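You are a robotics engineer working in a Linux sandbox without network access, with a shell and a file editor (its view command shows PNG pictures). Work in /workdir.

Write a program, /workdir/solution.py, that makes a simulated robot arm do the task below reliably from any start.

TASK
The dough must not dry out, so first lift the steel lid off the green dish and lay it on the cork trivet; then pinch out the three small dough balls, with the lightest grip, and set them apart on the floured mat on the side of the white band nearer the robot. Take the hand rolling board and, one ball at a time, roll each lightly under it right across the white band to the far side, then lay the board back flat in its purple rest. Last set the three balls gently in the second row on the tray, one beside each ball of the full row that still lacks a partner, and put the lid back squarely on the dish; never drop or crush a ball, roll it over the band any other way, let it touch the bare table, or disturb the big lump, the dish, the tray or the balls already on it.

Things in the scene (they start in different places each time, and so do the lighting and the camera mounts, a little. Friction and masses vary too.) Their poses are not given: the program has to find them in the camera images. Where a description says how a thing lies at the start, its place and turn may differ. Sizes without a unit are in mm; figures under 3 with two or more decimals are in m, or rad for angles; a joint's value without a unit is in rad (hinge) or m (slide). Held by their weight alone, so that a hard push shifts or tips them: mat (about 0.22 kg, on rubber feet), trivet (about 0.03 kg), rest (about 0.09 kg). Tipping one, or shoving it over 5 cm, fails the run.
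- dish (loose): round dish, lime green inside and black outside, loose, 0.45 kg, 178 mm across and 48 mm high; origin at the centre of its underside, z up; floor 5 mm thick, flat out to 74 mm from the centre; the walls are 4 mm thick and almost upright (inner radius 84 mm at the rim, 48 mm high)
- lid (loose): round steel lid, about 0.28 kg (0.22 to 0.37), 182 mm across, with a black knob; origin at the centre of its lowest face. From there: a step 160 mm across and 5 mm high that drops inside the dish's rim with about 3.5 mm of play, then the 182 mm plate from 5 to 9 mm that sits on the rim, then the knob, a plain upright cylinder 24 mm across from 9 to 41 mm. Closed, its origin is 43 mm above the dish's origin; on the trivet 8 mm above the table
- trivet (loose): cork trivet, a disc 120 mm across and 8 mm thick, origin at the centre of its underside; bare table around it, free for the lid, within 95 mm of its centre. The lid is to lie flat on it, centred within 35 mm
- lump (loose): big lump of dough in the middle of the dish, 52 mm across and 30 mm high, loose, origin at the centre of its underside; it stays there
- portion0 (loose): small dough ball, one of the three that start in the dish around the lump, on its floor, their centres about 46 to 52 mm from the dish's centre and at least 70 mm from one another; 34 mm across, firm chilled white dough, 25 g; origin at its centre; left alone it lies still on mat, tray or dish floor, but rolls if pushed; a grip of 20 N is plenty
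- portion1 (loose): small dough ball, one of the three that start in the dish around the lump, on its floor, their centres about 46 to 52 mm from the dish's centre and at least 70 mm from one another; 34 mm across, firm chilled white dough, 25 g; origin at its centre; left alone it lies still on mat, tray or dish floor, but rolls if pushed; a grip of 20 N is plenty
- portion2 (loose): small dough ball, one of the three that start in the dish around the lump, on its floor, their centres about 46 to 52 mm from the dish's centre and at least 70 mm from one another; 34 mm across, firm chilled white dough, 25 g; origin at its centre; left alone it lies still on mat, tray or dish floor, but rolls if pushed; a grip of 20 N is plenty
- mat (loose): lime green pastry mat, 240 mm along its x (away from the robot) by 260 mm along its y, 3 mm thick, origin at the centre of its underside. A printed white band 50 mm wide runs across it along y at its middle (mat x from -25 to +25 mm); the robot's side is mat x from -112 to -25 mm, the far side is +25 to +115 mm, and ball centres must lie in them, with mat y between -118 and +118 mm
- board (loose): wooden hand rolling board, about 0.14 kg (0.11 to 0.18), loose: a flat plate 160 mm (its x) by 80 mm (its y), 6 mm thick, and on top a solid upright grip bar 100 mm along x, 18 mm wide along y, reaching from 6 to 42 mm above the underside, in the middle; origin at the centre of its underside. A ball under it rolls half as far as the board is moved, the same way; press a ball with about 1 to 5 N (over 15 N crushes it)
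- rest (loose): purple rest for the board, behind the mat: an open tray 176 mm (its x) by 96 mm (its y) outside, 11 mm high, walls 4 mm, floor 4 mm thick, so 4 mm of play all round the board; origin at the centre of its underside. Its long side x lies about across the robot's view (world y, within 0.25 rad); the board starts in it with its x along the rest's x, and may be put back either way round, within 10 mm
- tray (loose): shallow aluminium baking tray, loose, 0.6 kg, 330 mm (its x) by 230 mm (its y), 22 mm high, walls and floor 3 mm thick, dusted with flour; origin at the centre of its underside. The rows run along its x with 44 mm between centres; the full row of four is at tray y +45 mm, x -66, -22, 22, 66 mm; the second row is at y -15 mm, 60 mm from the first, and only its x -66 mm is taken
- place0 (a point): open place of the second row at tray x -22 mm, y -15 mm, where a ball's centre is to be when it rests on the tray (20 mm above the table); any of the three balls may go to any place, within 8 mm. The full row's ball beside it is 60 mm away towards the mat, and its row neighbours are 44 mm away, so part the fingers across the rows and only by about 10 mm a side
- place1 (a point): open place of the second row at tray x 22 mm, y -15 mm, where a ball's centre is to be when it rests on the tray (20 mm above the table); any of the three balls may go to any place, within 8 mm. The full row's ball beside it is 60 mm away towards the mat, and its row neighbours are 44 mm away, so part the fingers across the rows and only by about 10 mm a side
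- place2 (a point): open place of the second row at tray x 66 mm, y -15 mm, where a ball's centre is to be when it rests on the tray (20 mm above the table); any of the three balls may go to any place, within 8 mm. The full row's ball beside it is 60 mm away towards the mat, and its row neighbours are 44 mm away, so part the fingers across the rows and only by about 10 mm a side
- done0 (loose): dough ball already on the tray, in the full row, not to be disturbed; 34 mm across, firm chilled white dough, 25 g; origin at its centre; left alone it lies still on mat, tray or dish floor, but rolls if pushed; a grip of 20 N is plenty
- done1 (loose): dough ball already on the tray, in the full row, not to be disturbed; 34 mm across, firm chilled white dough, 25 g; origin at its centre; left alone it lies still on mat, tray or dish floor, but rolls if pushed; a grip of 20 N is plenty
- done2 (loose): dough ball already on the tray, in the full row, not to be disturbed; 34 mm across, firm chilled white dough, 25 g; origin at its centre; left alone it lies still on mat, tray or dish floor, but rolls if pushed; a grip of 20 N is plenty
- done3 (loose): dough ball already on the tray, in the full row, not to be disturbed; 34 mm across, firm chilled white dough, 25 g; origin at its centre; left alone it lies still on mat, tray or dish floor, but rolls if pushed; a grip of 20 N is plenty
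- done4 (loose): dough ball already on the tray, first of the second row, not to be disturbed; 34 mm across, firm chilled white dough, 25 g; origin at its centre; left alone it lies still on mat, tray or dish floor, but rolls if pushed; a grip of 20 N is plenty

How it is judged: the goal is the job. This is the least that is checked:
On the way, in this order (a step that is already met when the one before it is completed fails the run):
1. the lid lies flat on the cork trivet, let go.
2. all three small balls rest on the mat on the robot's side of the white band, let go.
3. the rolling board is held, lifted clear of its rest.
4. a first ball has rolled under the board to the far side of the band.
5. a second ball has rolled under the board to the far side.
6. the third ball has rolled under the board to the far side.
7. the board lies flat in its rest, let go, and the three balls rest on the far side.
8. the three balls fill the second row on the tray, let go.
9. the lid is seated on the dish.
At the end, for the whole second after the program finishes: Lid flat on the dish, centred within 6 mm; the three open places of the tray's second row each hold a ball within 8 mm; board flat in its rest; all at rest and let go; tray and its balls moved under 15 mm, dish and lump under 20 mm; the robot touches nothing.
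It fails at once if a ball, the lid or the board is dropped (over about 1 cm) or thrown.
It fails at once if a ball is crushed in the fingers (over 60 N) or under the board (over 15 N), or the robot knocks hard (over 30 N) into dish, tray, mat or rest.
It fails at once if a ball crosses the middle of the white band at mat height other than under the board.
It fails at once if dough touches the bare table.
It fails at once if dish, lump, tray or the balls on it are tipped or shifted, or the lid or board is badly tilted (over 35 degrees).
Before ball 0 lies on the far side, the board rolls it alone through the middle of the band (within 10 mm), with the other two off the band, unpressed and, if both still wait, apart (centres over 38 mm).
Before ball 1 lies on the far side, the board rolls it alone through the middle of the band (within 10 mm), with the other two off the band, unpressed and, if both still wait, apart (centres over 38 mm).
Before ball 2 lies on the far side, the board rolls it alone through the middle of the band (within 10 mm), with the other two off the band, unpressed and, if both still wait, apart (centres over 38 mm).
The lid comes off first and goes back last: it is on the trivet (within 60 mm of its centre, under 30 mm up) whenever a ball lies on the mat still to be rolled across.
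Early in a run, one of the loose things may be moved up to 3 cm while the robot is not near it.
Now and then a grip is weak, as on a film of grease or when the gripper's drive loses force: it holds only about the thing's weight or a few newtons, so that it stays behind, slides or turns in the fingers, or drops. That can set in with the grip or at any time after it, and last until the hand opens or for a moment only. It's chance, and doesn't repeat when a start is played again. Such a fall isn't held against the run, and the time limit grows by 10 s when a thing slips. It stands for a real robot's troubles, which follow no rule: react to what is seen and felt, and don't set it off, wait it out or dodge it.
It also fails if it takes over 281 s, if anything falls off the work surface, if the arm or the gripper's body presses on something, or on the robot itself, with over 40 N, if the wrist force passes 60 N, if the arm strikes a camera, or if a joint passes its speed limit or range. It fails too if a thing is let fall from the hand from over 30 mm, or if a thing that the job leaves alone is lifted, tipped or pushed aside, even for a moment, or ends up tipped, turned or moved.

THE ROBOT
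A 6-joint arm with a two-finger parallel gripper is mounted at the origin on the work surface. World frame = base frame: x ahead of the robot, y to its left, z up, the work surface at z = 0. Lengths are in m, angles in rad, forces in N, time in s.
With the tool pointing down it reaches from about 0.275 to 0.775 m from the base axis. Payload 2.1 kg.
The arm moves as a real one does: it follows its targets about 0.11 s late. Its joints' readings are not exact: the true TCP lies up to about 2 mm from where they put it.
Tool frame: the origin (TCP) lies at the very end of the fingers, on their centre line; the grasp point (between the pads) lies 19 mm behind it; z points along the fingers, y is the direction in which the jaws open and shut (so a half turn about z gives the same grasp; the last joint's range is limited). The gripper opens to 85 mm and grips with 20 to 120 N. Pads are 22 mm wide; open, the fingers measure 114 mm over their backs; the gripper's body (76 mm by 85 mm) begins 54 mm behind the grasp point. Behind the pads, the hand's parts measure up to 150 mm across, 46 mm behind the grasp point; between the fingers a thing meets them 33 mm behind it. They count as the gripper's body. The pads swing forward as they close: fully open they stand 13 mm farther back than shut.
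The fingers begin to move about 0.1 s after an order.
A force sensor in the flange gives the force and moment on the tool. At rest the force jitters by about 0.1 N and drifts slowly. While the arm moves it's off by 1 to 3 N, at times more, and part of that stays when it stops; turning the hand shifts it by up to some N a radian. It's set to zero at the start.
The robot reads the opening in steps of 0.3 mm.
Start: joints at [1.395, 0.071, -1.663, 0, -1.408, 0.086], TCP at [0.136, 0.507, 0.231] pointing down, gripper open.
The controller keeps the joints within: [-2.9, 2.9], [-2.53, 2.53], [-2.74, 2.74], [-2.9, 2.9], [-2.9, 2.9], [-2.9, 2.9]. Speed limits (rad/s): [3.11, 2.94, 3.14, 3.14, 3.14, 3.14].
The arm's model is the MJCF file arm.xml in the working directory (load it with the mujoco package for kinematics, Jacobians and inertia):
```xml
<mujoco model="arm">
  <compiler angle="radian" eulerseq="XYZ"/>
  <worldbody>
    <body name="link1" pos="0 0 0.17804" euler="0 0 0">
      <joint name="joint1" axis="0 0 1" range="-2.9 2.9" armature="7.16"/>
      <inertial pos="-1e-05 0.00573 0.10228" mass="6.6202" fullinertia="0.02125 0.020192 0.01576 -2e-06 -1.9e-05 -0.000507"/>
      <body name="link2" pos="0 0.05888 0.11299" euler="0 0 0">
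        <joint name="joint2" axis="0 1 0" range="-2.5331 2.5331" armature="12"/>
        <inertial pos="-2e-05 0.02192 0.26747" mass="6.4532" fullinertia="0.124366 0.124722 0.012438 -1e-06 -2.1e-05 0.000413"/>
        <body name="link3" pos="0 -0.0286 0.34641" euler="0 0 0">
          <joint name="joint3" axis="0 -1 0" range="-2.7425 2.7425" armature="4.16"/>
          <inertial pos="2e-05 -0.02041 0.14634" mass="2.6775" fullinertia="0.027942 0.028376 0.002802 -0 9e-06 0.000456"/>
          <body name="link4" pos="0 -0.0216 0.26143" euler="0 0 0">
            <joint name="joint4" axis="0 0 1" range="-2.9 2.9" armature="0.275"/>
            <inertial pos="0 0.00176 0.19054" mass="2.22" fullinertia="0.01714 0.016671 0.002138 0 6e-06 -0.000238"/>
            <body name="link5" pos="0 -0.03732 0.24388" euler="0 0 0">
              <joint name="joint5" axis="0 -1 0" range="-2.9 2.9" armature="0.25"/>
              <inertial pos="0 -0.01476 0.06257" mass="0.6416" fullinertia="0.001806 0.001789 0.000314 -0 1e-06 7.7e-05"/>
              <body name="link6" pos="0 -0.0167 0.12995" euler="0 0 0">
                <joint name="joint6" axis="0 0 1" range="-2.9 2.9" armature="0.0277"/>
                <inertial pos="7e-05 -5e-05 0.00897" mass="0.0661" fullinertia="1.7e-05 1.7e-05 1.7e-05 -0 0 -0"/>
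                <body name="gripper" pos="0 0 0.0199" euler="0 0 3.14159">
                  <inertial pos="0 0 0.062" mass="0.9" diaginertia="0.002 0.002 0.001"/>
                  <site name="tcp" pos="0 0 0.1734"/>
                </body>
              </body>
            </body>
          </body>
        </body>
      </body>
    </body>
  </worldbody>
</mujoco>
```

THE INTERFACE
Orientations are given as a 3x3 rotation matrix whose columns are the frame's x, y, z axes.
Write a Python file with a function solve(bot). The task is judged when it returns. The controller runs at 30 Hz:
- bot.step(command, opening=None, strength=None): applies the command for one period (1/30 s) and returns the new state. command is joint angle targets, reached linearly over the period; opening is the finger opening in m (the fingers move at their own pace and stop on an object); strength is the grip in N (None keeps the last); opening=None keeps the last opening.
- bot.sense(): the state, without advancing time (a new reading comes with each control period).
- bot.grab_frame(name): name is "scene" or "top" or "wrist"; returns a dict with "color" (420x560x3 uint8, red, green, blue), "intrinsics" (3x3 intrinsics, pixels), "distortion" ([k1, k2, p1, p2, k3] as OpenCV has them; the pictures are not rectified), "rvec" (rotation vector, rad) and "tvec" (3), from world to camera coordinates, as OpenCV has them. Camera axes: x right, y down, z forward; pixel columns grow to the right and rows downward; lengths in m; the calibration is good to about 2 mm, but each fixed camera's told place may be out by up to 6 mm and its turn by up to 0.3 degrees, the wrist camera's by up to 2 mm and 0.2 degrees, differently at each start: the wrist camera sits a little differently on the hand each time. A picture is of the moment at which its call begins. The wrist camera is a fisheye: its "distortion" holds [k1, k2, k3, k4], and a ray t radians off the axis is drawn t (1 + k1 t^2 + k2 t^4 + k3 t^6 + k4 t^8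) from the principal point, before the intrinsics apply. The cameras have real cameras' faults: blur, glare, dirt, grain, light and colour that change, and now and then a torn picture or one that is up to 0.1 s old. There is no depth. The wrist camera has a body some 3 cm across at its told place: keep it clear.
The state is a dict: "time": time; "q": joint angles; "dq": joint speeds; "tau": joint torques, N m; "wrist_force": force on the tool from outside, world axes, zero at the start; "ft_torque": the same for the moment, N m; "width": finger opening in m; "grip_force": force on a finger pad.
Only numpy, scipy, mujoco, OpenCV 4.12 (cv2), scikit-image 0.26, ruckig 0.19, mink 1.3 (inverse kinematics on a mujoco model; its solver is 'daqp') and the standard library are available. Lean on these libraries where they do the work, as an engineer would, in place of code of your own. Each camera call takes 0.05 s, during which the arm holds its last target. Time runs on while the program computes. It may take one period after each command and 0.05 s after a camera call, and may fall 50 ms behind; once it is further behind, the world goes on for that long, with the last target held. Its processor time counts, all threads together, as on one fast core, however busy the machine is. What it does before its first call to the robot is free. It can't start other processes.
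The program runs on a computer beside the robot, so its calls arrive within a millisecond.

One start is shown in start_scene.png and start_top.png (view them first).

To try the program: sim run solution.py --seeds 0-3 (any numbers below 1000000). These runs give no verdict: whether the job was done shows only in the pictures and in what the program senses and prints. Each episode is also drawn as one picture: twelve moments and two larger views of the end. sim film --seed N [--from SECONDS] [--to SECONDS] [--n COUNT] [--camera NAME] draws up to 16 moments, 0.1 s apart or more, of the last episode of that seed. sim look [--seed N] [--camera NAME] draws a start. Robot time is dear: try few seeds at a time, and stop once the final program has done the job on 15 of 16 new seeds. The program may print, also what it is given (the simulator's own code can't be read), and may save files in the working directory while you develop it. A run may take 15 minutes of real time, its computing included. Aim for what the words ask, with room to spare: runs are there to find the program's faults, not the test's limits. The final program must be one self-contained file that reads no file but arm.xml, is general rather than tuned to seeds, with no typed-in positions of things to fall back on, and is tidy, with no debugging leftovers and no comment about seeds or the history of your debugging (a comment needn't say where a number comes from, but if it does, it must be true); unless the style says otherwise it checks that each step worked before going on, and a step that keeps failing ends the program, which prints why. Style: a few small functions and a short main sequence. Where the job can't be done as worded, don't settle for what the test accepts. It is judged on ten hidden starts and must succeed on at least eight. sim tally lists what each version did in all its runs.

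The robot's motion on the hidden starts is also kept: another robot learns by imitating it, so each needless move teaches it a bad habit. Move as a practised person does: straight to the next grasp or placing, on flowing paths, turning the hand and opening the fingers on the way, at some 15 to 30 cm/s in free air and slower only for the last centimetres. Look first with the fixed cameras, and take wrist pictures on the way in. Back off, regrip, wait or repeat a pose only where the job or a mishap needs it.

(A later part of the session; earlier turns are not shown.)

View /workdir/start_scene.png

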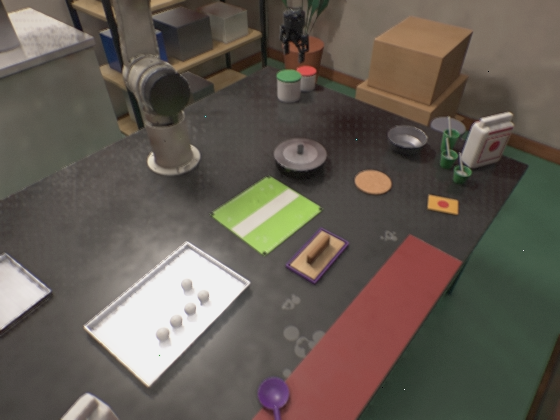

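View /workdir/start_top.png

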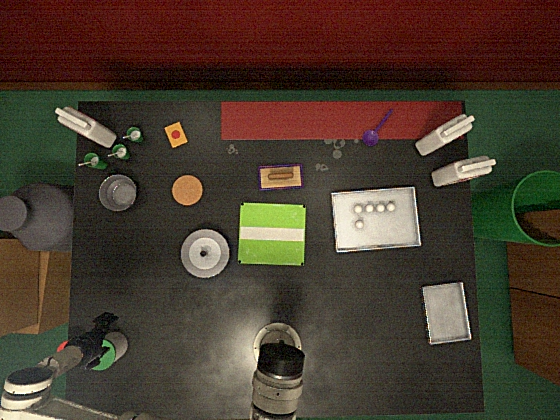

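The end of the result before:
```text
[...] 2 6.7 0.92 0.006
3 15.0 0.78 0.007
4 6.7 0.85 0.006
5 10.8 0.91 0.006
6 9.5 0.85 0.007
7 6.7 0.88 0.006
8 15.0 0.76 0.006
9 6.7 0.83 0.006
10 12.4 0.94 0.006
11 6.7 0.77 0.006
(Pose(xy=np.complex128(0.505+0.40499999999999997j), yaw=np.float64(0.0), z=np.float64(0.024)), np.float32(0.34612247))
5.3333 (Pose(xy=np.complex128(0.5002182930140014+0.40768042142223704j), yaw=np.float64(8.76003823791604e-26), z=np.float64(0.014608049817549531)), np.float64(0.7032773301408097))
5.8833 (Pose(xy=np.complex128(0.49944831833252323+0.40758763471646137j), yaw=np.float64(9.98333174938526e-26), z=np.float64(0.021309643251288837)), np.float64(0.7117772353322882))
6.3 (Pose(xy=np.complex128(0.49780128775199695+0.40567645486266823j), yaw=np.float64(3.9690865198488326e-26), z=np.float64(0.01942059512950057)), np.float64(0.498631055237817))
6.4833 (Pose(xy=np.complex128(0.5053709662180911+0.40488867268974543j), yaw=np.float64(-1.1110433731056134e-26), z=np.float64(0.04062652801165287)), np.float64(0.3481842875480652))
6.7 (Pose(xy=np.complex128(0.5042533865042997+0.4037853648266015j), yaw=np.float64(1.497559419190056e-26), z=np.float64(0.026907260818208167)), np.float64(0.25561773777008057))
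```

```bash
cd /workdir && cat -n solution.py | sed -n 1,460p
```

```bash
cd /workdir && cat -n solution.py | sed -n 460,1000p; cat dev/run.sh; cat dev/rec_tail.py
```

```text
     1	"""Uncover the dough, roll three balls across the mat's band, row them on the tray, cover the dough.
     2	
     3	Things are found by their known outlines: roughly with the fixed cameras, then closely with the
     4	wrist camera on the way in. Units are m, rad, N and s; a place on the table is the complex x + iy.
     5	"""
     6	from collections import deque, namedtuple
     7	
     8	import cv2
     9	import mink
    10	import mujoco
    11	import numpy as np
    12	import ruckig
    13	
    14	cv2.setNumThreads(1)
    15	
    16	Pose = namedtuple("Pose", "xy yaw z")
    17	# width: of the part gripped; height: of the fingertips over the thing's origin when gripping it.
    18	Grip = namedtuple("Grip", "width opening strength height")
    19	
    20	PERIOD, SHUTTER, LAG = 1 / 30, 0.05, 0.11
    21	FLANGE = 0.173  # from the fingertips to the force sensor
    22	TRIES = 5
    23	FAINT, CLEAR = 0.45, 0.7  # shares of an outline that count as a doubtful and as a sure sighting
    24	
    25	BALL_R, LUMP_R, DISH_R, LID_R = 0.017, 0.026, 0.089, 0.091
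    26	LID_ON_DISH, LID_ON_TRIVET, BOARD_IN_REST = 0.043, 0.008, 0.004
    27	BALL_IN_DISH, BALL_ON_MAT, BALL_ON_TRAY = 0.022, 0.020, 0.020
    28	PLACES = np.array([-0.022, 0.022, 0.066]) - 0.015j
    29	ROWED = np.r_[np.array([-0.066, -0.022, 0.022, 0.066]) + 0.045j, -0.066 - 0.015j]
    30	LANES = (0.075, 0.0, -0.075)  # mat y of the three balls
    31	RUN_UP = 0.052  # a ball starts and ends this far from the middle of the band
    32	PRESS = 2.5
    33	
    34	KNOB = Grip(0.024, 0.056, 30, 0.014)
    35	BAR = Grip(0.018, 0.050, 60, 0.011)
    36	PINCH = Grip(0.034, 0.052, 20, -0.011)
    37	
    38	
    39	class Mishap(Exception):
    40	    """A step went wrong and may be tried again, after looking for the thing that is `lost`."""
    41	
    42	    def __init__(self, why, lost=None):
    43	        super().__init__(why)
    44	        self.lost = lost
    45	
    46	
    47	def turn(angle):
    48	    return np.exp(1j * angle)
    49	
    50	
    51	def within(frame, xy):
    52	    return frame.xy + xy * turn(frame.yaw)
    53	
    54	
    55	def seen_from(frame, xy):
    56	    return (xy - frame.xy) * turn(-frame.yaw)
    57	
    58	
    59	def relative(frame, pose):
    60	    return Pose(seen_from(frame, pose.xy), pose.yaw - frame.yaw, pose.z - frame.z)
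    61	
    62	
    63	def inside(xy, half_length, half_width):
    64	    return (abs(xy.real) < half_length) & (abs(xy.imag) < half_width)
    65	
    66	
    67	def yaw_range(*places):
    68	    """The hand yaws that the last joint can reach at all these places."""
    69	    headings = np.angle(places) + 0.1
    70	    return headings.max() - 2.72, headings.min() + 2.72
    71	
    72	
    73	def nearest_yaw(yaw, near, *places):
    74	    """Of the equal grasps a half turn apart, the reachable one nearest to `near`."""
    75	    low, high = yaw_range(*places)
    76	    options = yaw + np.pi * np.arange(-4, 5)
    77	    return min(options[(options > low) & (options < high)], key=lambda option: abs(option - near))
    78	
    79	
    80	# ---------------------------------------------------------------- outlines
    81	
    82	# Points and outward normals at height z. Going outward the colour mix `tint` falls (or, if not
    83	# `signed`, changes either way). With `ball` set it is the silhouette of a ball at that place.
    84	Edge = namedtuple("Edge", "points normals z tint signed ball", defaults=(True, None))
    85	GREY, LIME, BROWN, WHITE = np.float32([[1 / 3, 1 / 3, 1 / 3], [0, 1, -1], [1, -0.6, -0.4], [0, -0.5, 1]])
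    86	
    87	
    88	def ring(radius, z, tint, signed=True, count=64):
    89	    normals = turn(np.arange(count) * 2 * np.pi / count)
    90	    return Edge(radius * normals, normals, z, tint, signed)
    91	
    92	
    93	def sphere(centre, z, tint, signed=True):
    94	    return ring(BALL_R, z, tint, signed, 32)._replace(ball=centre)
    95	
    96	
    97	def box(length, width, z, tint, flanks=True):
    98	    s = np.linspace(-0.45, 0.45, 16)
    99	    half = np.r_[length / 2 + 1j * width * s, (length * s + 0.5j * width) if flanks else []]
   100	    normals = np.repeat([1, 1j], len(s))[:len(half)]
   101	    return Edge(np.r_[half, -half], np.r_[normals, -normals], z, tint)
   102	
   103	
   104	def is_round(shape):
   105	    return np.ptp(abs(shape[0].points)) < 1e-6
   106	
   107	
   108	LID = [ring(LID_R, 0.008, GREY, False)]
   109	FALLEN_LID = [*LID, ring(DISH_R, 0.008, -LIME)]  # as large as the open dish, but not green
   110	DISH = [ring(DISH_R, 0.048, LIME)]
   111	TRIVET = [ring(0.060, 0.008, BROWN), ring(0.060, 0.008, GREY, False)]
   112	MAT = [box(0.240, 0.260, 0.003, LIME), box(0.050, 0.260, 0.003, -LIME, flanks=False)]
   113	BOARD = [box(0.160, 0.080, 0.006, BROWN)]
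   114	REST = [box(0.176, 0.096, 0.011, -LIME)]
   115	TRAY = [box(0.333, 0.233, 0.022, GREY)]
   116	ROWS = [sphere(centre, BALL_ON_TRAY, GREY, False) for centre in ROWED]
   117	BALL = [sphere(0, 0, WHITE)]
   118	BALL_ON_WHITE = [sphere(0, 0, GREY, False)]
   119	
   120	
   121	# ---------------------------------------------------------------- vision
   122	
   123	class View:
   124	    """One picture with its camera; for the wrist camera also the hand's pose and opening just then."""
   125	
   126	    def __init__(self, frame, hand=None, width=None):
   127	        self.image = cv2.GaussianBlur(np.float32(frame["color"]), (0, 0), 0.6)
   128	        self.rvec, self.tvec = np.array(frame["rvec"], float), np.array(frame["tvec"], float).ravel()
   129	        self.rot = cv2.Rodrigues(self.rvec)[0]
   130	        eye = -self.rot.T @ self.tvec
   131	        self.xy, self.z, self.hand, self.width = complex(*eye[:2]), eye[2], hand, width
   132	        self.lens = np.array(frame["intrinsics"], float), np.array(frame["distortion"], float)
   133	        self.model = cv2.fisheye if hand else cv2
   134	
   135	    def plan(self, corner, z, cell, size):
   136	        """A square bird's-eye picture of the level z."""
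   137	        level = np.c_[self.rot[:, :2] * cell, self.rot @ [corner.real, corner.imag, z] + self.tvec]
   138	        maps = self.model.initUndistortRectifyMap(
   139	            *self.lens, np.linalg.inv(level), np.eye(3), (size, size), cv2.CV_32FC1)
   140	        return cv2.remap(self.image, *maps, cv2.INTER_LINEAR, borderMode=cv2.BORDER_REPLICATE)
   141	
   142	    def colours(self, xy, z):
   143	        points = np.stack([xy.real, xy.imag, np.full(xy.shape, z)], -1).reshape(-1, 1, 3)
   144	        pixels = self.model.projectPoints(points, self.rvec, self.tvec, *self.lens)[0]
   145	        pixels = np.float32(pixels).reshape(-1, xy.shape[-1], 2)
   146	        colours = cv2.remap(self.image, pixels, None, cv2.INTER_LINEAR, borderMode=cv2.BORDER_REPLICATE)
   147	        return colours.reshape(*xy.shape, 3)
   148	
   149	    def grain(self, xy, z):
   150	        """The size of a pixel at that place."""
   151	        return np.hypot(abs(xy - self.xy), self.z - z) / self.lens[0][0, 0]
   152	
   153	    def shows(self, xy, z):
   154	        """Which of these points the hand does not hide, by where their rays pass the fingers' front."""
   155	        if not self.hand:
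   156	            return np.ones(xy.shape, bool)
   157	        eye, xy = seen_from(self.hand, self.xy), seen_from(self.hand, xy)
   158	        part = (eye.real - 0.013) / np.maximum(eye.real - xy.real, 1e-6)
   159	        up = self.z + part * (z - self.z) - self.hand.z
   160	        out = abs(eye.imag + part * (xy - eye).imag) - self.width / 2
   161	        return (part > 1) | (up < 0) | (out > np.where(up > 0.035, 0.036, 0.018)) | (out < 0) & (up < 0.04)
   162	
   163	    def outline(self, edge, pose):
   164	        """The edge's points and normals on its level; a ball's silhouette is an ellipse there."""
   165	        if edge.ball is None:
   166	            return within(pose, edge.points), edge.normals * turn(pose.yaw)
   167	        ray, height = within(pose, edge.ball) - self.xy, self.z - pose.z - edge.z
   168	        squared = height ** 2 - BALL_R ** 2
   169	        minor = BALL_R * height / np.sqrt(squared)
   170	        major = minor * np.sqrt(1 + abs(ray) ** 2 / squared)
   171	        n, axis = edge.normals, turn(np.angle(ray))
   172	        points = self.xy + ray * height ** 2 / squared + axis * (major * n.real + 1j * minor * n.imag)
   173	        return points, axis * turn(np.angle(minor * n.real + 1j * major * n.imag))
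   174	
   175	
   176	def two_channels(field):
   177	    return np.float32(np.dstack([field.real, field.imag]))
   178	
   179	
   180	def match(shape, view, guess, reach, yaws, cell):
   181	    """How well (up to 1) the picture's gradients follow the shape, per yaw and per place on a grid."""
   182	    n = int(round(reach / cell))
   183	    steps = np.arange(-n, n + 1) * cell
   184	    places = guess.xy + steps + 1j * steps[:, None]
   185	    scores = np.zeros((len(yaws),) + places.shape, np.float32)
   186	    for edge in shape:
   187	        outlines = [view.outline(edge, guess._replace(yaw=yaw)) for yaw in yaws]
   188	        m = int(max(abs(points - guess.xy).max() for points, _ in outlines) / cell) + 2
   189	        plan = view.plan(guess.xy - (n + m) * cell * (1 + 1j), guess.z + edge.z, cell, 2 * (n + m) + 1)
   190	        tint = cv2.GaussianBlur(np.log(plan + 30) @ edge.tint, (0, 0), 1.0)
   191	        slope = (cv2.Sobel(tint, -1, 1, 0) + 1j * cv2.Sobel(tint, -1, 0, 1)) / 8
   192	        power = 1 if edge.signed else 2  # squaring a direction drops its sign
   193	        field = two_channels((slope / np.hypot(abs(slope), 0.03)) ** power)
   194	        for score, (points, normals) in zip(scores, outlines):
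   195	            at = (points - guess.xy) / cell + (m + 0.5) * (1 + 1j)
   196	            template = np.zeros((2 * m + 1,) * 2, complex)
   197	            np.add.at(template, (at.imag.astype(int), at.real.astype(int)), (-normals) ** power)
   198	            score += cv2.matchTemplate(field, two_channels(template), cv2.TM_CCORR)
   199	    return scores / sum(len(edge.points) for edge in shape), places
   200	
   201	
   202	def edge_offsets(view, edge, pose, span):
   203	    """Per point: how x, y, yaw, z and blur would move it outward, where its edge is, how clear, and if in view."""
   204	    points, normals = view.outline(edge, pose)
   205	    z = pose.z + edge.z
   206	    pitch = view.grain(pose.xy, z) / 2
   207	    n = int(span / pitch) + 3
   208	    along = np.arange(-n, n + 1) * pitch
   209	    beside = np.array([-1.5j, 1.5j])[:, None, None] * pitch
   210	    tint = view.colours(points[:, None] + normals[:, None] * (along + beside), z).mean(0) @ edge.tint
   211	    fall = tint[:, :-2] - tint[:, 2:]
   212	    fall = fall if edge.signed else abs(fall)
   213	    inner = fall[:, 1:-1]
   214	    peaks = np.where((inner >= fall[:, :-2]) & (inner >= fall[:, 2:]), inner, 0)
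   215	    rows, best = np.arange(len(points)), (peaks * np.exp(-0.5 * (along[2:-2] / span) ** 2)).argmax(1)
   216	    a, b, c = (fall[rows, best + k] for k in range(3))
   217	    offsets = along[best + 2] + pitch * np.clip(0.5 * (c - a) / np.maximum(2 * b - a - c, 1e-6), -1, 1)
   218	    motions = [np.ones_like(points), np.full_like(points, 1j), 1j * (points - pose.xy),
   219	               (points - view.xy) / (view.z - z), normals]
   220	    shown = view.shows(points, z)
   221	    return (motions * normals.conj()).real.T, offsets, shown * np.clip(peaks[rows, best] / 6, 0, 1) ** 2, shown
   222	
   223	
   224	def refine(shape, view, pose, span, free_z=False):
   225	    """Fit the shape to the edges near it. Gives the pose and the share of its visible outline found."""
   226	    grain = view.grain(pose.xy, pose.z)
   227	    ridge = np.diag([1e-2, 1e-2, 1e6 if is_round(shape) else 1e-6, *((1e-1, 1e6) if free_z else (1e6, 2))])
   228	    for reach in np.maximum([span, span / 2, 0], 2 * grain):
   229	        found = [edge_offsets(view, edge, pose, reach) for edge in shape]
   230	        slopes, offsets, clarity, shown = map(np.concatenate, zip(*found))
   231	        step = np.zeros(5)
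   232	        for scale in np.geomspace(reach, 0.7 * grain, 6):
   233	            weight = clarity / (1 + ((offsets - slopes @ step) / scale) ** 2) ** 2
   234	            step = np.linalg.solve(slopes.T * weight @ slopes + ridge, slopes.T @ (weight * offsets))
   235	        pose = Pose(pose.xy + complex(*step[:2]), pose.yaw + step[2], pose.z + np.clip(step[3], -0.02, 0.02))
   236	    return pose, np.mean(clarity * (abs(offsets - slopes @ step) < grain)) / max(shown.mean(), 0.5)
   237	
   238	
   239	def search(shape, views, guess, reach, swing, cell, levels=(0.0,), allowed=None):
   240	    """The best match in all the views together, which need not agree exactly. Gives pose and score."""
   241	    turns = 0 if is_round(shape) else int(np.ceil(swing * abs(shape[0].points).max() / cell / 2))
   242	    yaws = guess.yaw + np.arange(-turns, turns + 1) * swing / max(turns, 1)
   243	    found = []
   244	    for z in guess.z + np.array(levels):
   245	        total = 0
   246	        for view in views:
   247	            scores, places = match(shape, view, guess._replace(z=z), reach, yaws, cell)
   248	            total = total + scores + np.array([cv2.dilate(score, np.ones((3, 3))) for score in scores])
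   249	        total = np.where(allowed(places) if allowed else True, total / (2 * len(views)), -1)
   250	        k, i, j = np.unravel_index(total.argmax(), total.shape)
   251	        found.append((Pose(places[i, j], yaws[k], z), total[k, i, j]))
   252	    return max(found, key=lambda pair: pair[1])
   253	
   254	
   255	class Thing:
   256	    """A thing's outline and where it is believed to be."""
   257	
   258	    def __init__(self, name, shape, pose, grip=None):
   259	        self.name, self.shape, self.grip = name, shape, grip
   260	        self.sightings = []
   261	        self.put(pose)
   262	
   263	    def put(self, pose, astray=False):
   264	        """A thing `astray` has fallen or slid, and may be tilted or at an unknown height."""
   265	        self.pose = self.latest = pose
   266	        self.astray, self.seen = astray, False
   267	
   268	    def spot(self, view, guess, reach, free_z=False):
   269	        """The pose near `guess` in this one picture, and the share of the outline found there."""
   270	        cell = max(abs(self.shape[0].points).max() / 30, 0.0015)
   271	        best = refine(self.shape, view, guess, 0.003, free_z)
   272	        for level in (0.0, -0.012, 0.012) if free_z else (0.0,):
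   273	            if best[1] < 0.85:
   274	                pose, _ = search(self.shape, [view], guess, reach, 0.1, cell, [level])
   275	                best = max(best, refine(self.shape, view, pose, 2 * cell, free_z), key=lambda fit: fit[1])
   276	        return best
   277	
   278	    def look(self, view):
   279	        """Update from a wrist picture. True if it agrees with the one before, as a torn one would not."""
   280	        if abs(view.xy - self.pose.xy) > 0.3:
   281	            return False
   282	        pose, share = self.spot(view, self.pose, 0.036 if self.grip is PINCH else 0.055, self.astray)
   283	        if share < FAINT:
   284	            return False
   285	        agreed, self.latest = abs(pose.xy - self.latest.xy) < 0.005, pose
   286	        if agreed or share > CLEAR:
   287	            self.pose, self.seen = pose, True
   288	            if abs(view.xy - pose.xy) < 0.15:
   289	                self.sightings.append(pose.xy)
   290	        return agreed
   291	
   292	
   293	class Table:
   294	    """Everything on the table, as far as it is known."""
   295	
   296	    def __init__(self, views):
   297	        self.things, self.balls, self.false_balls = [], [], []
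   298	        self.mat = self.find(views, "mat", MAT, 0, 0, 0.25)
   299	        self.tray = self.find(views, "tray", TRAY, 0, 0, np.pi / 2)
   300	        self.lid = self.find(views, "lid", LID, LID_ON_DISH, grip=KNOB)
   301	        self.board = self.find(views, "board", BOARD, BOARD_IN_REST, np.pi / 2, 0.25, BAR)
   302	        self.trivet = self.find(views, "trivet", TRIVET, 0)
   303	        self.dish = Thing("dish", DISH, self.lid.pose._replace(z=0))
   304	        self.rest = Thing("rest", REST, self.board.pose._replace(z=0))
   305	        self.lid_home = None  # where the closed lid was seen from close by, and the hand's yaw then
   306	        self.orient_tray(views)
   307	
   308	    def find(self, views, name, shape, z, yaw=0.0, swing=0.0, grip=None):
   309	        def allowed(xy):
   310	            free = [abs(xy - other.pose.xy) > 0.16 for other in self.things]
   311	            return np.all([abs(xy) > 0.26, abs(xy) < 0.8, *free], 0)
   312	
   313	        cell = max(abs(shape[0].points).max() / 19, 0.005)
   314	        pose, score = search(shape, views, Pose(0.5 + 0j, yaw, z), 0.6, swing, cell, allowed=allowed)
   315	        if score < 0.2:
   316	            raise Mishap(f"the fixed cameras do not show the {name}")
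   317	        self.things.append(Thing(name, shape, pose, grip))
   318	        return self.things[-1]
   319	
   320	    def orient_tray(self, views):
   321	        """The rim looks the same after a half turn; the balls on the tray do not."""
   322	        ways = [self.tray.pose._replace(yaw=self.tray.pose.yaw + half) for half in (0, np.pi)]
   323	        self.tray.put(max(ways, key=lambda way: sum(search(ROWS, [view], way, 0.021, 0, 0.003)[1] for view in views)))
   324	
   325	    def find_balls(self, views):
   326	        def allowed(xy):
   327	            apart = [abs(xy - ball.pose.xy) > 0.06 for ball in self.balls]
   328	            return np.all([abs(abs(xy - centre.xy) - 0.049) < 0.01, *apart], 0)
   329	
   330	        rough, _ = search(DISH, views, self.dish.pose, 0.045, 0, 0.003)
   331	        if abs(rough.xy - self.dish.pose.xy) > 0.018:
   332	            self.dish.put(rough)
   333	        centre = self.dish.pose._replace(z=BALL_IN_DISH)
   334	        for _ in range(3):
   335	            pose, _ = search(BALL, views, centre, 0.06, 0, 0.003, allowed=allowed)
   336	            self.balls.append(Thing("ball", BALL, pose, PINCH))
   337	
   338	    def dough_around(self, ball):
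   339	        """Place and radius of every other piece of dough."""
   340	        places = [other.pose.xy for other in self.balls if other is not ball] + list(within(self.tray.pose, ROWED))
   341	        return [(xy, BALL_R) for xy in places] + [(self.dish.pose.xy, LUMP_R)]
   342	
   343	    def in_dish(self, thing):
   344	        return abs(thing.pose.xy - self.dish.pose.xy) < DISH_R
   345	
   346	    def on_mat(self, ball):
   347	        return seen_from(self.mat.pose, ball.pose.xy)
   348	
   349	    def lid_seat(self):
   350	        """Where the lid was at first, which cancels the camera's errors, unless the dish has moved since."""
   351	        lately = np.mean([xy for xy in self.dish.sightings if abs(xy - self.dish.pose.xy) < 0.01] or self.dish.pose.xy)
   352	        return self.lid_home.xy if abs(lately - self.lid_home.xy) < 0.007 else lately
   353	
   354	    def next_to_roll(self, side=1):
   355	        """A ball left on the band comes first; then the others in order across the mat."""
   356	        waiting = [ball for ball in self.balls if self.on_mat(ball).real < 0.04]
   357	        return min(waiting, default=None,
   358	                   key=lambda ball: side * self.on_mat(ball).imag - (self.on_mat(ball).real > -0.04))
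   359	
   360	    def unchecked(self):
   361	        return [ball for ball in self.balls if not ball.seen]
   362	
   363	    def find_ball_again(self, ball, views):
   364	        def allowed(xy):
   365	            known = self.dough_around(ball) + self.false_balls + [(self.lid.pose.xy, KNOB.width)]
   366	            return np.all([abs(xy) > 0.27, abs(xy) < 0.78] + [abs(xy - at) > radius + 0.012 for at, radius in known], 0)
   367	
   368	        def on_white(xy):
   369	            return inside(seen_from(self.tray.pose, xy), 0.165, 0.115) | inside(seen_from(self.mat.pose, xy), 0.025, 0.13)
   370	
   371	        guess = ball.pose._replace(z=BALL_ON_MAT)
   372	        found = [search(BALL, views, guess, 0.4, 0, 0.003, allowed=allowed),
   373	                 search(BALL_ON_WHITE, views, guess, 0.4, 0, 0.003, allowed=lambda xy: allowed(xy) & on_white(xy))]
   374	        ball.pose = max(found, key=lambda each: each[1])[0]
   375	        ball.shape = BALL_ON_WHITE if on_white(ball.pose.xy) else BALL
   376	        raised = on_white(ball.pose.xy) or inside(self.on_mat(ball), 0.12, 0.13)
   377	        ball.put(ball.pose._replace(z=BALL_IN_DISH if self.in_dish(ball) else BALL_ON_MAT if raised else BALL_R))
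   378	
   379	    def find_again(self, thing, views):
   380	        """Search widely for a thing that was dropped or is not where it was thought to be."""
   381	        if thing in self.balls:
   382	            return self.find_ball_again(thing, views)
   383	        guess, levels = thing.pose._replace(z=0), (0.004, 0.024, 0.044) if thing.grip else (0.0,)
   384	        swing = np.pi / 2 if thing is self.board else 0.2
   385	        shape = FALLEN_LID if thing is self.lid else thing.shape
   386	        thing.put(search(shape, views, guess, 0.2, swing, 0.005, levels)[0], astray=bool(thing.grip))
   387	        thing.look(views[-1])
   388	        for owner, seat, play, z in ((self.lid, self.dish, 0.006, LID_ON_DISH),
   389	                                     (self.lid, self.trivet, 0.045, LID_ON_TRIVET),
   390	                                     (self.board, self.rest, 0.006, BOARD_IN_REST)):
   391	            if thing is owner and abs(thing.pose.xy - seat.pose.xy) < play and abs(thing.pose.z - z) < 0.007:
   392	                thing.put(thing.pose._replace(z=z))
   393	
   394	
   395	# ---------------------------------------------------------------- motion
   396	
   397	def world_to_camera(frame):
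   398	    return np.r_[np.c_[cv2.Rodrigues(np.array(frame["rvec"], float))[0], np.ravel(frame["tvec"])], [[0, 0, 0, 1]]]
   399	
   400	
   401	def flat_pose(matrix):
   402	    return Pose(complex(*matrix[:2, 3]), np.arctan2(matrix[1, 0], matrix[0, 0]), matrix[2, 3])
   403	
   404	
   405	class Stroke:
   406	    """A smooth straight move by `delta` (x, y, z, yaw). Strokes overlap in time and add up to arcs."""
   407	
   408	    def __init__(self, delta, start, speed):
   409	        self.delta, self.start = np.array(delta, float), start
   410	        self.length = max(np.linalg.norm(self.delta[:3]), 0.19 * abs(self.delta[3]), 1e-6)
   411	        request, self.path = ruckig.InputParameter(1), ruckig.Trajectory(1)
   412	        request.target_position = [self.length]
   413	        request.max_velocity, request.max_acceleration, request.max_jerk = [speed], [3 * speed], [12 * speed]
   414	        ruckig.Ruckig(1).calculate(request, self.path)
   415	
   416	    @property
   417	    def end(self):
   418	        return self.start + self.path.duration
   419	
   420	    def left(self, time):
   421	        done = self.path.at_time(np.clip(time - self.start, 0, self.path.duration))[0][0]
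   422	        return self.delta * (1 - done / self.length)
   423	
   424	    def time_at(self, distance):
   425	        times = np.linspace(0, self.path.duration, 30)
   426	        return self.start + np.interp(distance, [self.path.at_time(t)[0][0] for t in times], times)
   427	
   428	
   429	class Arm:
   430	    """Runs strokes with the hand pointing down, and notices when the thing held is lost."""
   431	
   432	    def __init__(self, bot):
   433	        model = mujoco.MjModel.from_xml_path("arm.xml")
   434	        self.planned, self.measured = mink.Configuration(model), mink.Configuration(model)
   435	        self.task = mink.FrameTask("tcp", "site", position_cost=1.0, orientation_cost=1.0)
   436	        self.bot, self.state = bot, bot.sense()
   437	        self.planned.update(self.state["q"])
   438	        self.clock = self.clear_at = 0.0
   439	        self.wary = False  # set after a mishap that leaves the way down in doubt
   440	        self.strokes, self.forces = [], deque([0.0], maxlen=30)
   441	        self.opening, self.strength = self.state["width"], PINCH.strength
   442	        self.held = self.offset = None  # the thing in the fingers, and its pose relative to the hand
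   443	        self.grasped = self.glimpse = None  # that pose as the camera has it: when grasped, and if shifted
   444	        hand = flat_pose(self.tcp())
   445	        self.end = np.array([hand.xy.real, hand.xy.imag, hand.z, hand.yaw])
   446	        self.tick()
   447	        self.mount = world_to_camera(bot.grab_frame("wrist")) @ self.tcp()
   448	
   449	    @property
   450	    def goal(self):
   451	        """Where the hand will be when all its strokes are done."""
   452	        return Pose(complex(*self.end[:2]), self.end[3], self.end[2])
   453	
   454	    def tcp(self):
   455	        self.measured.update(self.state["q"])
   456	        return self.measured.get_transform_frame_to_world("tcp", "site").as_matrix()
   457	
   458	    def load(self, hand):
   459	        """The pose of the thing held, with the hand at that pose."""
   460	        return Pose(within(hand, self.offset.xy), hand.yaw + self.offset.yaw, hand.z + self.offset.z)
```

```text
   460	        return Pose(within(hand, self.offset.xy), hand.yaw + self.offset.yaw, hand.z + self.offset.z)
   461	
   462	    def push(self, xy=0j, z=0.0, yaw=0.0, start=0.0, speed=0.28):
   463	        stroke = Stroke([xy.real, xy.imag, z, yaw], max(start, self.clock), speed)
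   464	        self.strokes.append(stroke)
   465	        self.end += stroke.delta
   466	        return stroke
   467	
   468	    def steer(self, xy, yaw):
   469	        return self.push(xy - self.goal.xy, yaw=yaw - self.goal.yaw, start=self.clear_at)
   470	
   471	    def rise(self, clear, top):
   472	        """Start up to `top`; the next move sideways may begin as the fingertips pass `clear`."""
   473	        low = self.goal.z
   474	        self.clear_at = self.push(z=top - low).time_at(clear - low) - 0.12
   475	
   476	    def target(self, time):
   477	        return self.end - sum(stroke.left(time) for stroke in self.strokes)
   478	
   479	    def tick(self, pace=1.0, lead=0.0):
   480	        self.clock += PERIOD * pace
   481	        self.strokes = [stroke for stroke in self.strokes if stroke.end > self.clock]
   482	        *position, yaw = self.target(self.clock + lead)
   483	        down = mink.SO3.from_rpy_radians(np.pi, 0, yaw)
   484	        self.task.set_target(mink.SE3.from_rotation_and_translation(down, np.array(position)))
   485	        for _ in range(2):
   486	            self.planned.integrate_inplace(mink.solve_ik(self.planned, [self.task], 1.0, "daqp", 1e-9), 1.0)
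   487	        self.state = self.bot.step(self.planned.q, self.opening, self.strength)
   488	        self.forces.append(self.state["wrist_force"][2])
   489	        if self.held and self.state["width"] < self.held.grip.width - 0.008:
   490	            thing, self.held = self.held, None
   491	            thing.put(self.load(flat_pose(self.tcp())))
   492	            raise Mishap(f"the {thing.name} slipped out of the fingers", thing)
   493	
   494	    def until(self, time):
   495	        while self.clock < time:
   496	            self.tick()
   497	
   498	    def stop(self, ticks=0):
   499	        for pace in np.linspace(1, 0, ticks + 2)[1:-1]:
   500	            self.tick(pace)
   501	        self.end, self.strokes = self.target(self.clock), []
   502	
   503	    def snap(self, camera="wrist"):
   504	        """The target is held during a picture, so run half that time ahead to keep the motion even."""
   505	        self.tick(lead=SHUTTER / 2)
   506	        self.clock += SHUTTER
   507	        frame = self.bot.grab_frame(camera)
   508	        if camera != "wrist":
   509	            return View(frame)
   510	        # An old picture comes with its own old camera pose, so the hand's pose is taken from that.
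   511	        return View(frame, flat_pose(np.linalg.inv(world_to_camera(frame)) @ self.mount), self.state["width"])
   512	
   513	
   514	# ---------------------------------------------------------------- skills
   515	
   516	def approach(arm, aim, hover, watch, subject):
   517	    """Arc over to aim() at height `hover`, correcting by wrist pictures until `watch` is content."""
   518	    across = arm.steer(*aim())
   519	    sink = arm.push(z=hover - arm.goal.z, start=arm.clear_at)
   520	    if sink.delta[2] < 0:
   521	        sink.start = max(sink.start, across.end - sink.path.duration)
   522	    arrival = max(across.end, sink.end)
   523	    for count, moment in enumerate(np.r_[-0.9, np.arange(-0.5, 1.0, 0.2)]):
   524	        arm.until(max(arrival + moment - PERIOD, arm.clock + 0.1))
   525	        content = watch(arm.snap())
   526	        fix = arm.steer(*aim())
   527	        if content and count:
   528	            return arm.until(max(arrival, fix.end + 0.05) - 0.35)
   529	    raise Mishap(f"the wrist camera does not show the {(subject or arm.held).name} clearly", subject)
   530	
   531	
   532	def descend(arm, thing, z):
   533	    """Bring the open fingers down around the thing, slowly if its surroundings are in doubt."""
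   534	    down, tare = arm.push(z=z - arm.goal.z, speed=0.03 if arm.wary else 0.28), np.median(arm.forces)
   535	    while arm.clock < down.end - 0.05:
   536	        arm.tick()
   537	        if arm.forces[-1] - tare > 5:
   538	            arm.stop()
   539	            arm.end[2], arm.wary = arm.tcp()[2, 3] + 0.002, True
   540	            raise Mishap(f"the fingers met something on the way down to the {thing.name}", thing)
   541	
   542	
   543	def close(arm, thing):
   544	    """Close lightly, with a last look while the fingers start; then check the width and grip in full."""
   545	    arm.opening, arm.strength = 0.0, PINCH.strength
   546	    thing.look(arm.snap())
   547	    widths, deadline = deque([1.0, 0.0], maxlen=2), arm.clock + 1.5
   548	    while arm.clock < deadline and (np.ptp(widths) > 0.0005 or widths[-1] > thing.grip.width + 0.004):
   549	        arm.tick()
   550	        widths.append(arm.state["width"])
   551	    if abs(arm.state["width"] - thing.grip.width) > 0.004:
   552	        raise Mishap(f"the fingers missed the {thing.name}", thing)
   553	    offset = relative(arm.goal, thing.pose)
   554	    arm.held, arm.offset, arm.glimpse = thing, offset._replace(xy=complex(offset.xy.real)), None
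   555	    if not thing.astray:  # one that lay tilted is held lightly, so that it can turn flat when set down
   556	        arm.strength = thing.grip.strength
   557	
   558	
   559	def grasp(arm, thing, aim, hover, clear, top, also=()):
   560	    """Fly in, grip the thing and start up with it. Things in `also` are looked at on the way."""
   561	    def watch(view):
   562	        return [each.look(view) for each in (*also, thing)][-1]
   563	
   564	    arm.until(arm.clear_at)
   565	    arm.opening = thing.grip.opening + 0.015 * thing.astray
   566	    approach(arm, aim, max(hover, 0.1 * thing.astray), watch, thing)
   567	    descend(arm, thing, max(thing.pose.z, 0) + thing.grip.height + 0.004 * thing.astray)
   568	    close(arm, thing)
   569	    arm.rise(clear, top)
   570	    if thing.grip is not PINCH:
   571	        view = arm.snap()
   572	        for each in also:
   573	            each.look(view)
   574	        pose, share = thing.spot(view, arm.load(view.hand), 0.008, thing.astray)
   575	        if share > CLEAR:
   576	            arm.offset = relative(view.hand, pose)
   577	        arm.grasped = sight_load(arm, view) or arm.offset
   578	
   579	
   580	def sight_load(arm, view):
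   581	    pose, share = arm.held.spot(view, arm.load(view.hand), 0.012, free_z=True)
   582	    return relative(view.hand, pose) if share > CLEAR else None
   583	
   584	
   585	def check_hold(arm, view, least=0.003):
   586	    """Follow the lid or board if two pictures in a row show it shifted in the hand by over `least`."""
   587	    def apart(a, b):
   588	        return max(abs(a.xy - b.xy), abs(a.z - b.z))
   589	
   590	    before, now = arm.glimpse, sight_load(arm, view)
   591	    arm.glimpse = now if now and apart(now, arm.grasped) > least else None
   592	    if before and arm.glimpse and apart(now, before) < 0.003:
   593	        arm.held.astray |= apart(now, arm.grasped) > 0.003
   594	        arm.offset = Pose(*(old + new - first for old, new, first in zip(arm.offset, now, arm.grasped)))
   595	        arm.grasped, arm.glimpse = now, None
   596	
   597	
   598	def carry(arm, aim, hover, subject=None, also=()):
   599	    """Bring the thing held to aim(), its origin at height `hover`. The `subject` has to be seen."""
   600	    def aim_hand():
   601	        xy, yaw = aim()
   602	        return xy - arm.offset.xy * turn(yaw), yaw
   603	
   604	    def watch(view):
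   605	        if arm.held.grip is not PINCH:
   606	            check_hold(arm, view)
   607	        for thing in also:
   608	            thing.look(view)
   609	        return (subject is None or subject.look(view)) and not arm.glimpse
   610	
   611	    approach(arm, aim_hand, hover - arm.offset.z, watch, subject)
   612	
   613	
   614	def touch_down(arm, z, firm=4.0, beyond=0.003, haste=4.5):
   615	    """Lower the thing held, ever slower, until it touches near height z or is stopped by `firm` N.
   616	
   617	    Gives how far above z it stopped, which is about -`beyond` if it touched nothing.
   618	    """
   619	    floor, speed, tare = z - arm.offset.z, 0.0, np.median(arm.forces)
   620	    while arm.goal.z > floor - beyond:
   621	        above = max(arm.goal.z - floor - 0.001, 0)
   622	        speed = min(speed + 0.6 * PERIOD, 0.005 + haste * above + 50 * above ** 2)
   623	        arm.end[2] -= speed * PERIOD
   624	        arm.tick()
   625	        gap, force = arm.tcp()[2, 3] - floor, arm.forces[-1]
   626	        if force - tare > firm or gap < 0.0015 and force - np.median(arm.forces) > 1.5:
   627	            arm.end[2] += speed * LAG
   628	            return gap
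   629	    return -beyond
   630	
   631	
   632	def seat(arm, aim, z, rim):
   633	    """Lower the lid or board into `rim`. If it catches, look again, or edge away from where it is felt."""
   634	    nudge = 0j
   635	    for _ in range(TRIES):
   636	        force, moment = np.array(arm.state["wrist_force"]), np.array(arm.state["ft_torque"])
   637	        if touch_down(arm, z, firm=14 if arm.held.astray else 8, beyond=0.012, haste=2.2) < 0.002:
   638	            return
   639	        arm.tick()
   640	        force, moment = arm.state["wrist_force"] - force, arm.state["ft_torque"] - moment
   641	        side = turn(np.angle(1j * complex(*moment[:2]) - FLANGE * complex(*force[:2])))
   642	        for view in (arm.snap(), arm.snap()):
   643	            check_hold(arm, view, least=0.001)
   644	        if arm.load(view.hand).z < z + 0.002:
   645	            return  # it is down, and had only slid in the fingers
   646	        rim.seen = False
   647	        rim.look(view)
   648	        nudge = 0j if rim.seen else nudge - 0.002 * side
   649	        xy, yaw = aim()
   650	        arm.clear_at = arm.push(z=0.006).end - 0.15
   651	        arm.until(arm.steer(xy + nudge - arm.offset.xy * turn(yaw), yaw).end)
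   652	    raise Mishap(f"the {arm.held.name} will not go into the {rim.name}")
   653	
   654	
   655	def release(arm, z, clear, top):
   656	    """Let go of the thing, which now rests at height z, start up, and give a picture of it."""
   657	    thing, arm.held = arm.held, None
   658	    thing.put(arm.load(arm.goal)._replace(z=z))
   659	    arm.opening = thing.grip.width + (0.010 if thing.grip is PINCH else 0.024)
   660	    deadline = arm.clock + 1.0
   661	    while arm.clock < deadline and arm.state["width"] < thing.grip.width + 0.005:
   662	        arm.tick()
   663	    arm.rise(clear, top)
   664	    return arm.snap()
   665	
   666	
   667	def confirm(arm, view, thing):
   668	    """Check that the thing lies where it was left; if this picture fails, ask all the cameras again."""
   669	    pose, share = thing.spot(view, thing.pose, 0.012)
   670	    if share > FAINT:
   671	        thing.put(pose)
   672	    elif all(thing.spot(arm.snap(camera), thing.pose, 0.018)[1] < FAINT for camera in ("scene", "top", "wrist")):
   673	        raise Mishap(f"the {thing.name} is not where it was left", thing)
   674	    thing.seen = True
   675	
   676	
   677	def require(condition, otherwise):
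   678	    if not condition:
   679	        raise Mishap(otherwise)
   680	
   681	
   682	def pinch(arm, table, ball, yaw):
   683	    """Grasp a ball, turned no further from `yaw` than the fingers need to clear what is around it."""
   684	    def aim():
   685	        nonlocal yaw
   686	        xy, dish = ball.pose.xy, table.dish.pose.xy
   687	        if table.in_dish(ball):
   688	            xy = dish + turn(np.angle(xy - dish)) * min(abs(xy - dish), 0.056)
   689	        corners = xy + turn(yaw + swings)[:, None] * fingers
   690	        room = [abs(corners - other) - radius for other, radius in table.dough_around(ball)]
   691	        room.append(0.083 - abs(corners - dish) if table.in_dish(ball) else abs(corners - dish) - DISH_R)
   692	        ease = np.minimum(np.min(room, (0, 2)), 0.012) - 0.002 * abs(swings)
   693	        yaw = nearest_yaw(yaw + swings[ease.argmax()], yaw, xy)
   694	        return xy, yaw
   695	
   696	    swings = np.linspace(-np.pi / 2, np.pi / 2, 61)
   697	    fingers = np.add.outer([-0.012, 0, 0.012], [-0.040j, -0.026j, 0.026j, 0.040j]).ravel()
   698	    others = [other for other in table.balls if other is not ball and table.in_dish(other)]
   699	    heights = (0.064, 0.058, 0.080) if abs(ball.pose.xy - table.dish.pose.xy) < 0.13 else (0.052, 0.035, 0.070)
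   700	    grasp(arm, ball, aim, *heights, also=[table.dish, *others])
   701	
   702	
   703	def inspect(arm, table, ball):
   704	    """Go and look at a ball from above, to be sure of it."""
   705	    def aim():
   706	        return ball.pose.xy - 0.04 * turn(yaw), yaw
   707	
   708	    yaw = np.clip(arm.goal.yaw, *yaw_range(ball.pose.xy))
   709	    try:
   710	        approach(arm, aim, 0.1, ball.look, ball)
   711	    except Mishap:
   712	        table.false_balls.append((ball.pose.xy, 0.01))
   713	        raise
   714	
   715	
   716	def lift_lid(arm, table, also):
   717	    lid = table.lid
   718	    yaw = np.clip((table.lid_home or arm.goal).yaw, *yaw_range(lid.pose.xy, table.dish.pose.xy, table.trivet.pose.xy))
   719	    grasp(arm, lid, lambda: (lid.pose.xy, yaw), lid.pose.z + 0.058, 0.068, 0.092, also)
   720	
   721	
   722	# ---------------------------------------------------------------- the job
   723	
   724	def uncover(arm, table):
   725	    lid, dish, trivet = table.lid, table.dish, table.trivet
   726	
   727	    def aim():
   728	        away = trivet.pose.xy - dish.pose.xy
   729	        crowding = np.clip(LID_R + DISH_R + 0.012 - abs(away), 0, 0.02)
   730	        return trivet.pose.xy + crowding * turn(np.angle(away)), arm.goal.yaw
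   731	
   732	    if not arm.held:
   733	        lift_lid(arm, table, [trivet])
   734	    if not table.lid_home:
   735	        table.lid_home = lid.pose._replace(yaw=arm.goal.yaw)
   736	        dish.put(lid.pose._replace(z=0))
   737	    carry(arm, aim, 0.056, also=[trivet, dish])
   738	    touch_down(arm, LID_ON_TRIVET, firm=10, beyond=0.012)
   739	    confirm(arm, release(arm, LID_ON_TRIVET, 0.055, 0.095), lid)
   740	    require(abs(lid.pose.xy - trivet.pose.xy) < 0.03, "the lid lies off the trivet")
   741	
   742	
   743	def ball_to_mat(arm, table, ball, lane):
   744	    def aim():
   745	        xy = within(table.mat.pose, -RUN_UP + 1j * lane)
   746	        return xy, np.clip(arm.goal.yaw, *yaw_range(xy))
   747	
   748	    if not arm.held:
   749	        pinch(arm, table, ball, arm.goal.yaw)
   750	    carry(arm, aim, 0.062, table.mat, [table.dish, *(other for other in table.balls if other is not ball)])
   751	    touch_down(arm, BALL_ON_MAT)
   752	    ball.shape = BALL
   753	    confirm(arm, release(arm, BALL_ON_MAT, 0.042, 0.090), ball)
   754	    require(abs(ball.pose.xy - aim()[0]) < 0.009, "the ball lies off its place on the mat")
   755	
   756	
   757	def roll(arm, table, ball, side):
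   758	    """The board travels twice as far as the ball, so the ball starts as far ahead as it ends behind."""
   759	    mat, board = table.mat, table.board
   760	
   761	    def way():
   762	        return (RUN_UP - table.on_mat(ball).real) * turn(mat.pose.yaw)
   763	
   764	    def aim():
   765	        xy = ball.pose.xy - way() / 2
   766	        return xy, nearest_yaw(mat.pose.yaw - arm.offset.yaw, mat.pose.yaw, xy)
   767	
   768	    carry(arm, aim, 0.056, also=table.unchecked())
   769	    if not board.astray and table.next_to_roll(side) is ball:
   770	        gap = touch_down(arm, BALL_ON_MAT + BALL_R)
   771	        board.astray = abs(gap) > 0.0025 or not press_along(arm, ball, way())
   772	        ball.seen = False
   773	    arm.rise(0.054, 0.074)
   774	
   775	
   776	def press_along(arm, ball, way):
   777	    """Roll the ball that far under the board, pressing lightly. True if it was felt nearly all the way."""
   778	    start, level, tare = ball.pose, arm.goal.z, np.median(arm.forces)
   779	    stroke, felt = arm.push(2 * way, speed=0.085), []
   780	    while arm.clock < stroke.end:
   781	        felt.append(arm.forces[-1] - tare)
   782	        arm.end[2] = max(arm.end[2] + 0.0006 * (felt[-1] - PRESS) * PERIOD, level - 0.003)
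   783	        ball.put(start._replace(xy=start.xy + way - complex(*stroke.left(arm.clock)[:2]) / 2))
   784	        arm.tick()
   785	    return np.percentile(felt, 25) > 1.0
   786	
   787	
   788	def roll_balls(arm, table):
   789	    """A board that is loose or has shifted in the fingers goes back to its rest, to be taken afresh."""
   790	    board, rest = table.board, table.rest
   791	
   792	    def in_rest():
   793	        return not board.astray and inside(seen_from(rest.pose, board.pose.xy), 0.005, 0.005)
   794	
   795	    def aim():
   796	        return rest.pose.xy, nearest_yaw(rest.pose.yaw - arm.offset.yaw, home, rest.pose.xy)
   797	
   798	    if not arm.held and (table.next_to_roll() or not in_rest()):
   799	        heading = np.clip(arm.goal.yaw, -1, 1)
   800	        grasp(arm, board, lambda: (board.pose.xy, nearest_yaw(board.pose.yaw, heading, board.pose.xy)),
   801	              0.060, 0.028, 0.076, [rest])
   802	    if arm.held:
   803	        home = arm.goal.yaw
   804	        for _ in range(2 * len(table.balls)):
   805	            ball = table.next_to_roll(np.sign(home))
   806	            if ball and not board.astray:
   807	                roll(arm, table, ball, np.sign(home))
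   808	        carry(arm, aim, 0.035, also=table.unchecked())
   809	        seat(arm, aim, BOARD_IN_REST, rest)
   810	        view = release(arm, BOARD_IN_REST, 0.050, 0.090)
   811	        rest.look(view)
   812	        confirm(arm, view, board)
   813	        require(in_rest(), "the board lies on the wall of its rest")
   814	    for ball in table.unchecked():
   815	        inspect(arm, table, ball)
   816	    require(not table.next_to_roll(), "a ball has yet to cross the band")
   817	
   818	
   819	def ball_to_tray(arm, table, ball, place):
   820	    def aim():
   821	        places = [*within(table.tray.pose, PLACES), *(each.pose.xy for each in table.balls)]
   822	        return within(table.tray.pose, place), nearest_yaw(table.tray.pose.yaw, arm.goal.yaw, *places)
   823	
   824	    if not arm.held:
   825	        pinch(arm, table, ball, aim()[1])
   826	    carry(arm, aim, 0.064, table.tray)
   827	    touch_down(arm, BALL_ON_TRAY)
   828	    ball.shape = BALL_ON_WHITE
   829	    confirm(arm, release(arm, BALL_ON_TRAY, 0.042, 0.085), ball)
   830	    require(abs(ball.pose.xy - aim()[0]) < 0.006, "the ball lies off its place on the tray")
   831	
   832	
   833	def cover(arm, table):
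   834	    def aim():
   835	        return table.lid_seat(), arm.goal.yaw
   836	
   837	    if not arm.held:
   838	        lift_lid(arm, table, [table.dish])
   839	    carry(arm, aim, 0.064, also=[table.dish])
   840	    seat(arm, aim, LID_ON_DISH, table.dish)
   841	    confirm(arm, release(arm, LID_ON_DISH, 0.095, 0.125), table.lid)
   842	    require(abs(table.lid.pose.xy - aim()[0]) < 0.0055, "the lid lies off the middle of the dish")
   843	
   844	
   845	def recover(arm, table, lost):
   846	    """Stop, rise clear and find the thing that was lost."""
   847	    arm.stop(ticks=5)
   848	    if not arm.held:
   849	        arm.opening = PINCH.opening
   850	    arm.rise(0.10, 0.11)
   851	    if lost:
   852	        arm.until(arm.clock + 0.8)
   853	        before = lost.pose.xy
   854	        table.find_again(lost, [arm.snap(camera) for camera in ("top", "scene", "wrist")])
   855	        arm.wary |= lost.astray or abs(lost.pose.xy - before) > 0.03
   856	    if lost in table.balls and not arm.held:
   857	        inspect(arm, table, lost)
   858	
   859	
   860	def attempt(step, arm, table, *args):
   861	    """Do a step, trying it again after a mishap."""
   862	    mishap, arm.wary = None, False
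   863	    for _ in range(TRIES):
   864	        try:
   865	            if mishap and (mishap.lost or arm.held):
   866	                recover(arm, table, mishap.lost)
   867	            return step(arm, table, *args)
   868	        except Mishap as new:
   869	            mishap = new
   870	            print(f"{step.__name__}: {mishap}")
   871	    raise Mishap(f"{step.__name__} failed {TRIES} times, last because {mishap}")
   872	
   873	
   874	def solve(bot):
   875	    arm = Arm(bot)
   876	    try:
   877	        table = Table([arm.snap(camera) for camera in ("top", "scene")])
   878	        attempt(uncover, arm, table)
   879	        table.find_balls([arm.snap(camera) for camera in ("top", "scene")])
   880	        for ball, lane in zip(table.balls, LANES):
   881	            attempt(ball_to_mat, arm, table, ball, lane)
   882	        attempt(roll_balls, arm, table)
   883	        for ball, place in zip(table.balls[::-1], PLACES):
   884	            attempt(ball_to_tray, arm, table, ball, place)
   885	        attempt(cover, arm, table)
   886	        print("Done.")
   887	    except Mishap as why:
   888	        print("Stopped:", why)
   889	    arm.held = None
   890	    arm.until(arm.clock + 0.8)
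#!/bin/bash
cd /workdir; cat solution.py dev/rec_tail.py > dev/rec.py; [ -n "$2" ] && echo "INJECT = $2" >> dev/rec.py
sim run dev/rec.py --seeds $1 > o.txt 2>&1
awk '/^seed [0-9]+:/{s=$2; gsub(":","",s)} /^ *TAG/{print "mv data/t"$NF".pkl data/r"s".pkl; mv data/t"$NF".txt data/r"s".txt"}' o.txt | sh
grep -v -E "TAG|printed:" o.txt


# ---- development recorder
import pickle as _pk, builtins as _b
_solve = solve
class _Rec:
    def __init__(s, bot): s.bot, s.log, s.st, s.last = bot, [], [], None
    def sense(s): s.last = s.bot.sense(); return s.last
    def step(s, q, o=None, f=None):
        for name, k, delay, span, extra in INJECT:
            g = [x for x in _grasps if x[2] == name]
            if len(g) > k and 0 <= s.last['time'] - g[k][0] - delay < span: o = g[k][1] + extra
        s.last = s.bot.step(q, o, f); s.st.append((np.array(q), s.last, o, f)); return s.last
    def grab_frame(s, n):
        f = s.bot.grab_frame(n); s.log.append((n, s.last, f)); return f
_lines = []; _grasps = []; INJECT = []
def print(*a):
    t = ' '.join(map(str, a)); _lines.append(t)
    if not t.startswith(('snap', '  ')): _b.print(t)
def solve(bot):
    r = _Rec(bot)
    try: _solve(r)
    finally:
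        tag = '%05d' % (int(abs(np.ravel(r.log[1][2]['tvec'])[0]) * 1e8) % 100000)
        _pk.dump(([(n, s, dict(f, color=cv2.imencode('.png', f['color'])[1])) for n, s, f in r.log[:125]], r.st), open(f'data/t{tag}.pkl', 'wb')); open(f'data/t{tag}.txt', 'w').write('\n'.join(_lines)); _b.print('TAG', tag)
_now = [0.0]
def _wrap():
    g = globals()
    t0 = Arm.tick
    def tick(self, *a, **k):
        try: return t0(self, *a, **k)
        finally: _now[0] = self.state['time']
    Arm.tick = tick
    r0 = refine; last = [None]
    def rf(shape, view, pose, span, free_z=False):
        last[0] = r0(shape, view, pose, span, free_z); return last[0]
    g['refine'] = rf
    s0 = Thing.spot
    def spot(self, view, guess, reach, free_z=False):
        p = s0(self, view, guess, reach, free_z); q, sh = p
        print(f"  {_now[0]:6.2f} spot {self.name:6s} {q.xy.real*1e3:6.1f} {q.xy.imag*1e3:6.1f} yaw {q.yaw:6.3f} off {abs(q.xy-guess.xy)*1e3:4.1f} dz {(q.z-guess.z)*1e3:5.1f} q {sh:.2f} d {abs(view.xy-q.xy):.2f} hyaw {view.hand.yaw if view.hand else 9:.2f} {'free' if free_z else ''} {'' if sh > FAINT else 'NONE'}")
        return p
    Thing.spot = spot
    se0 = search
    def se(shape, views, *a, **k):
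        r = se0(shape, views, *a, **k)
        if len(views) > 1: print(f"  {_now[0]:6.2f} search {r[0].xy*1e3:.0f} yaw {r[0].yaw:.2f} z {r[0].z:.3f} score {r[1]:.2f}")
        return r
    g['search'] = se
    td0 = touch_down
    def td(arm, z, **k):
        r = td0(arm, z, **k); print(f"  {_now[0]:6.2f} TOUCH {arm.held.name} gap {r*1e3:.1f} offset {arm.offset.xy*1e3:.1f} {arm.offset.z*1e3:.1f}"); return r
    g['touch_down'] = td
    g0 = grasp
    def gr(arm, thing, *a, **k):
        g0(arm, thing, *a, **k); _grasps.append((_now[0], arm.state['width'], thing.name)); print(f"  {_now[0]:6.2f} GRASP {thing.name} w {arm.state['width']*1e3:.1f} yaw {arm.goal.yaw:.2f}")
    g['grasp'] = gr
    c0 = confirm
    def cf(arm, view, thing):
        p = thing.pose
        try: c0(arm, view, thing)
        finally: print(f"  {_now[0]:6.2f} CONFIRM {thing.name} {abs(thing.pose.xy-p.xy)*1e3:.1f}")
    g['confirm'] = cf
    m0 = Mishap.__init__
    def mi(self, why, lost=None): m0(self, f'{why} [t={_now[0]:.1f}]', lost)
    Mishap.__init__ = mi
_wrap()
```

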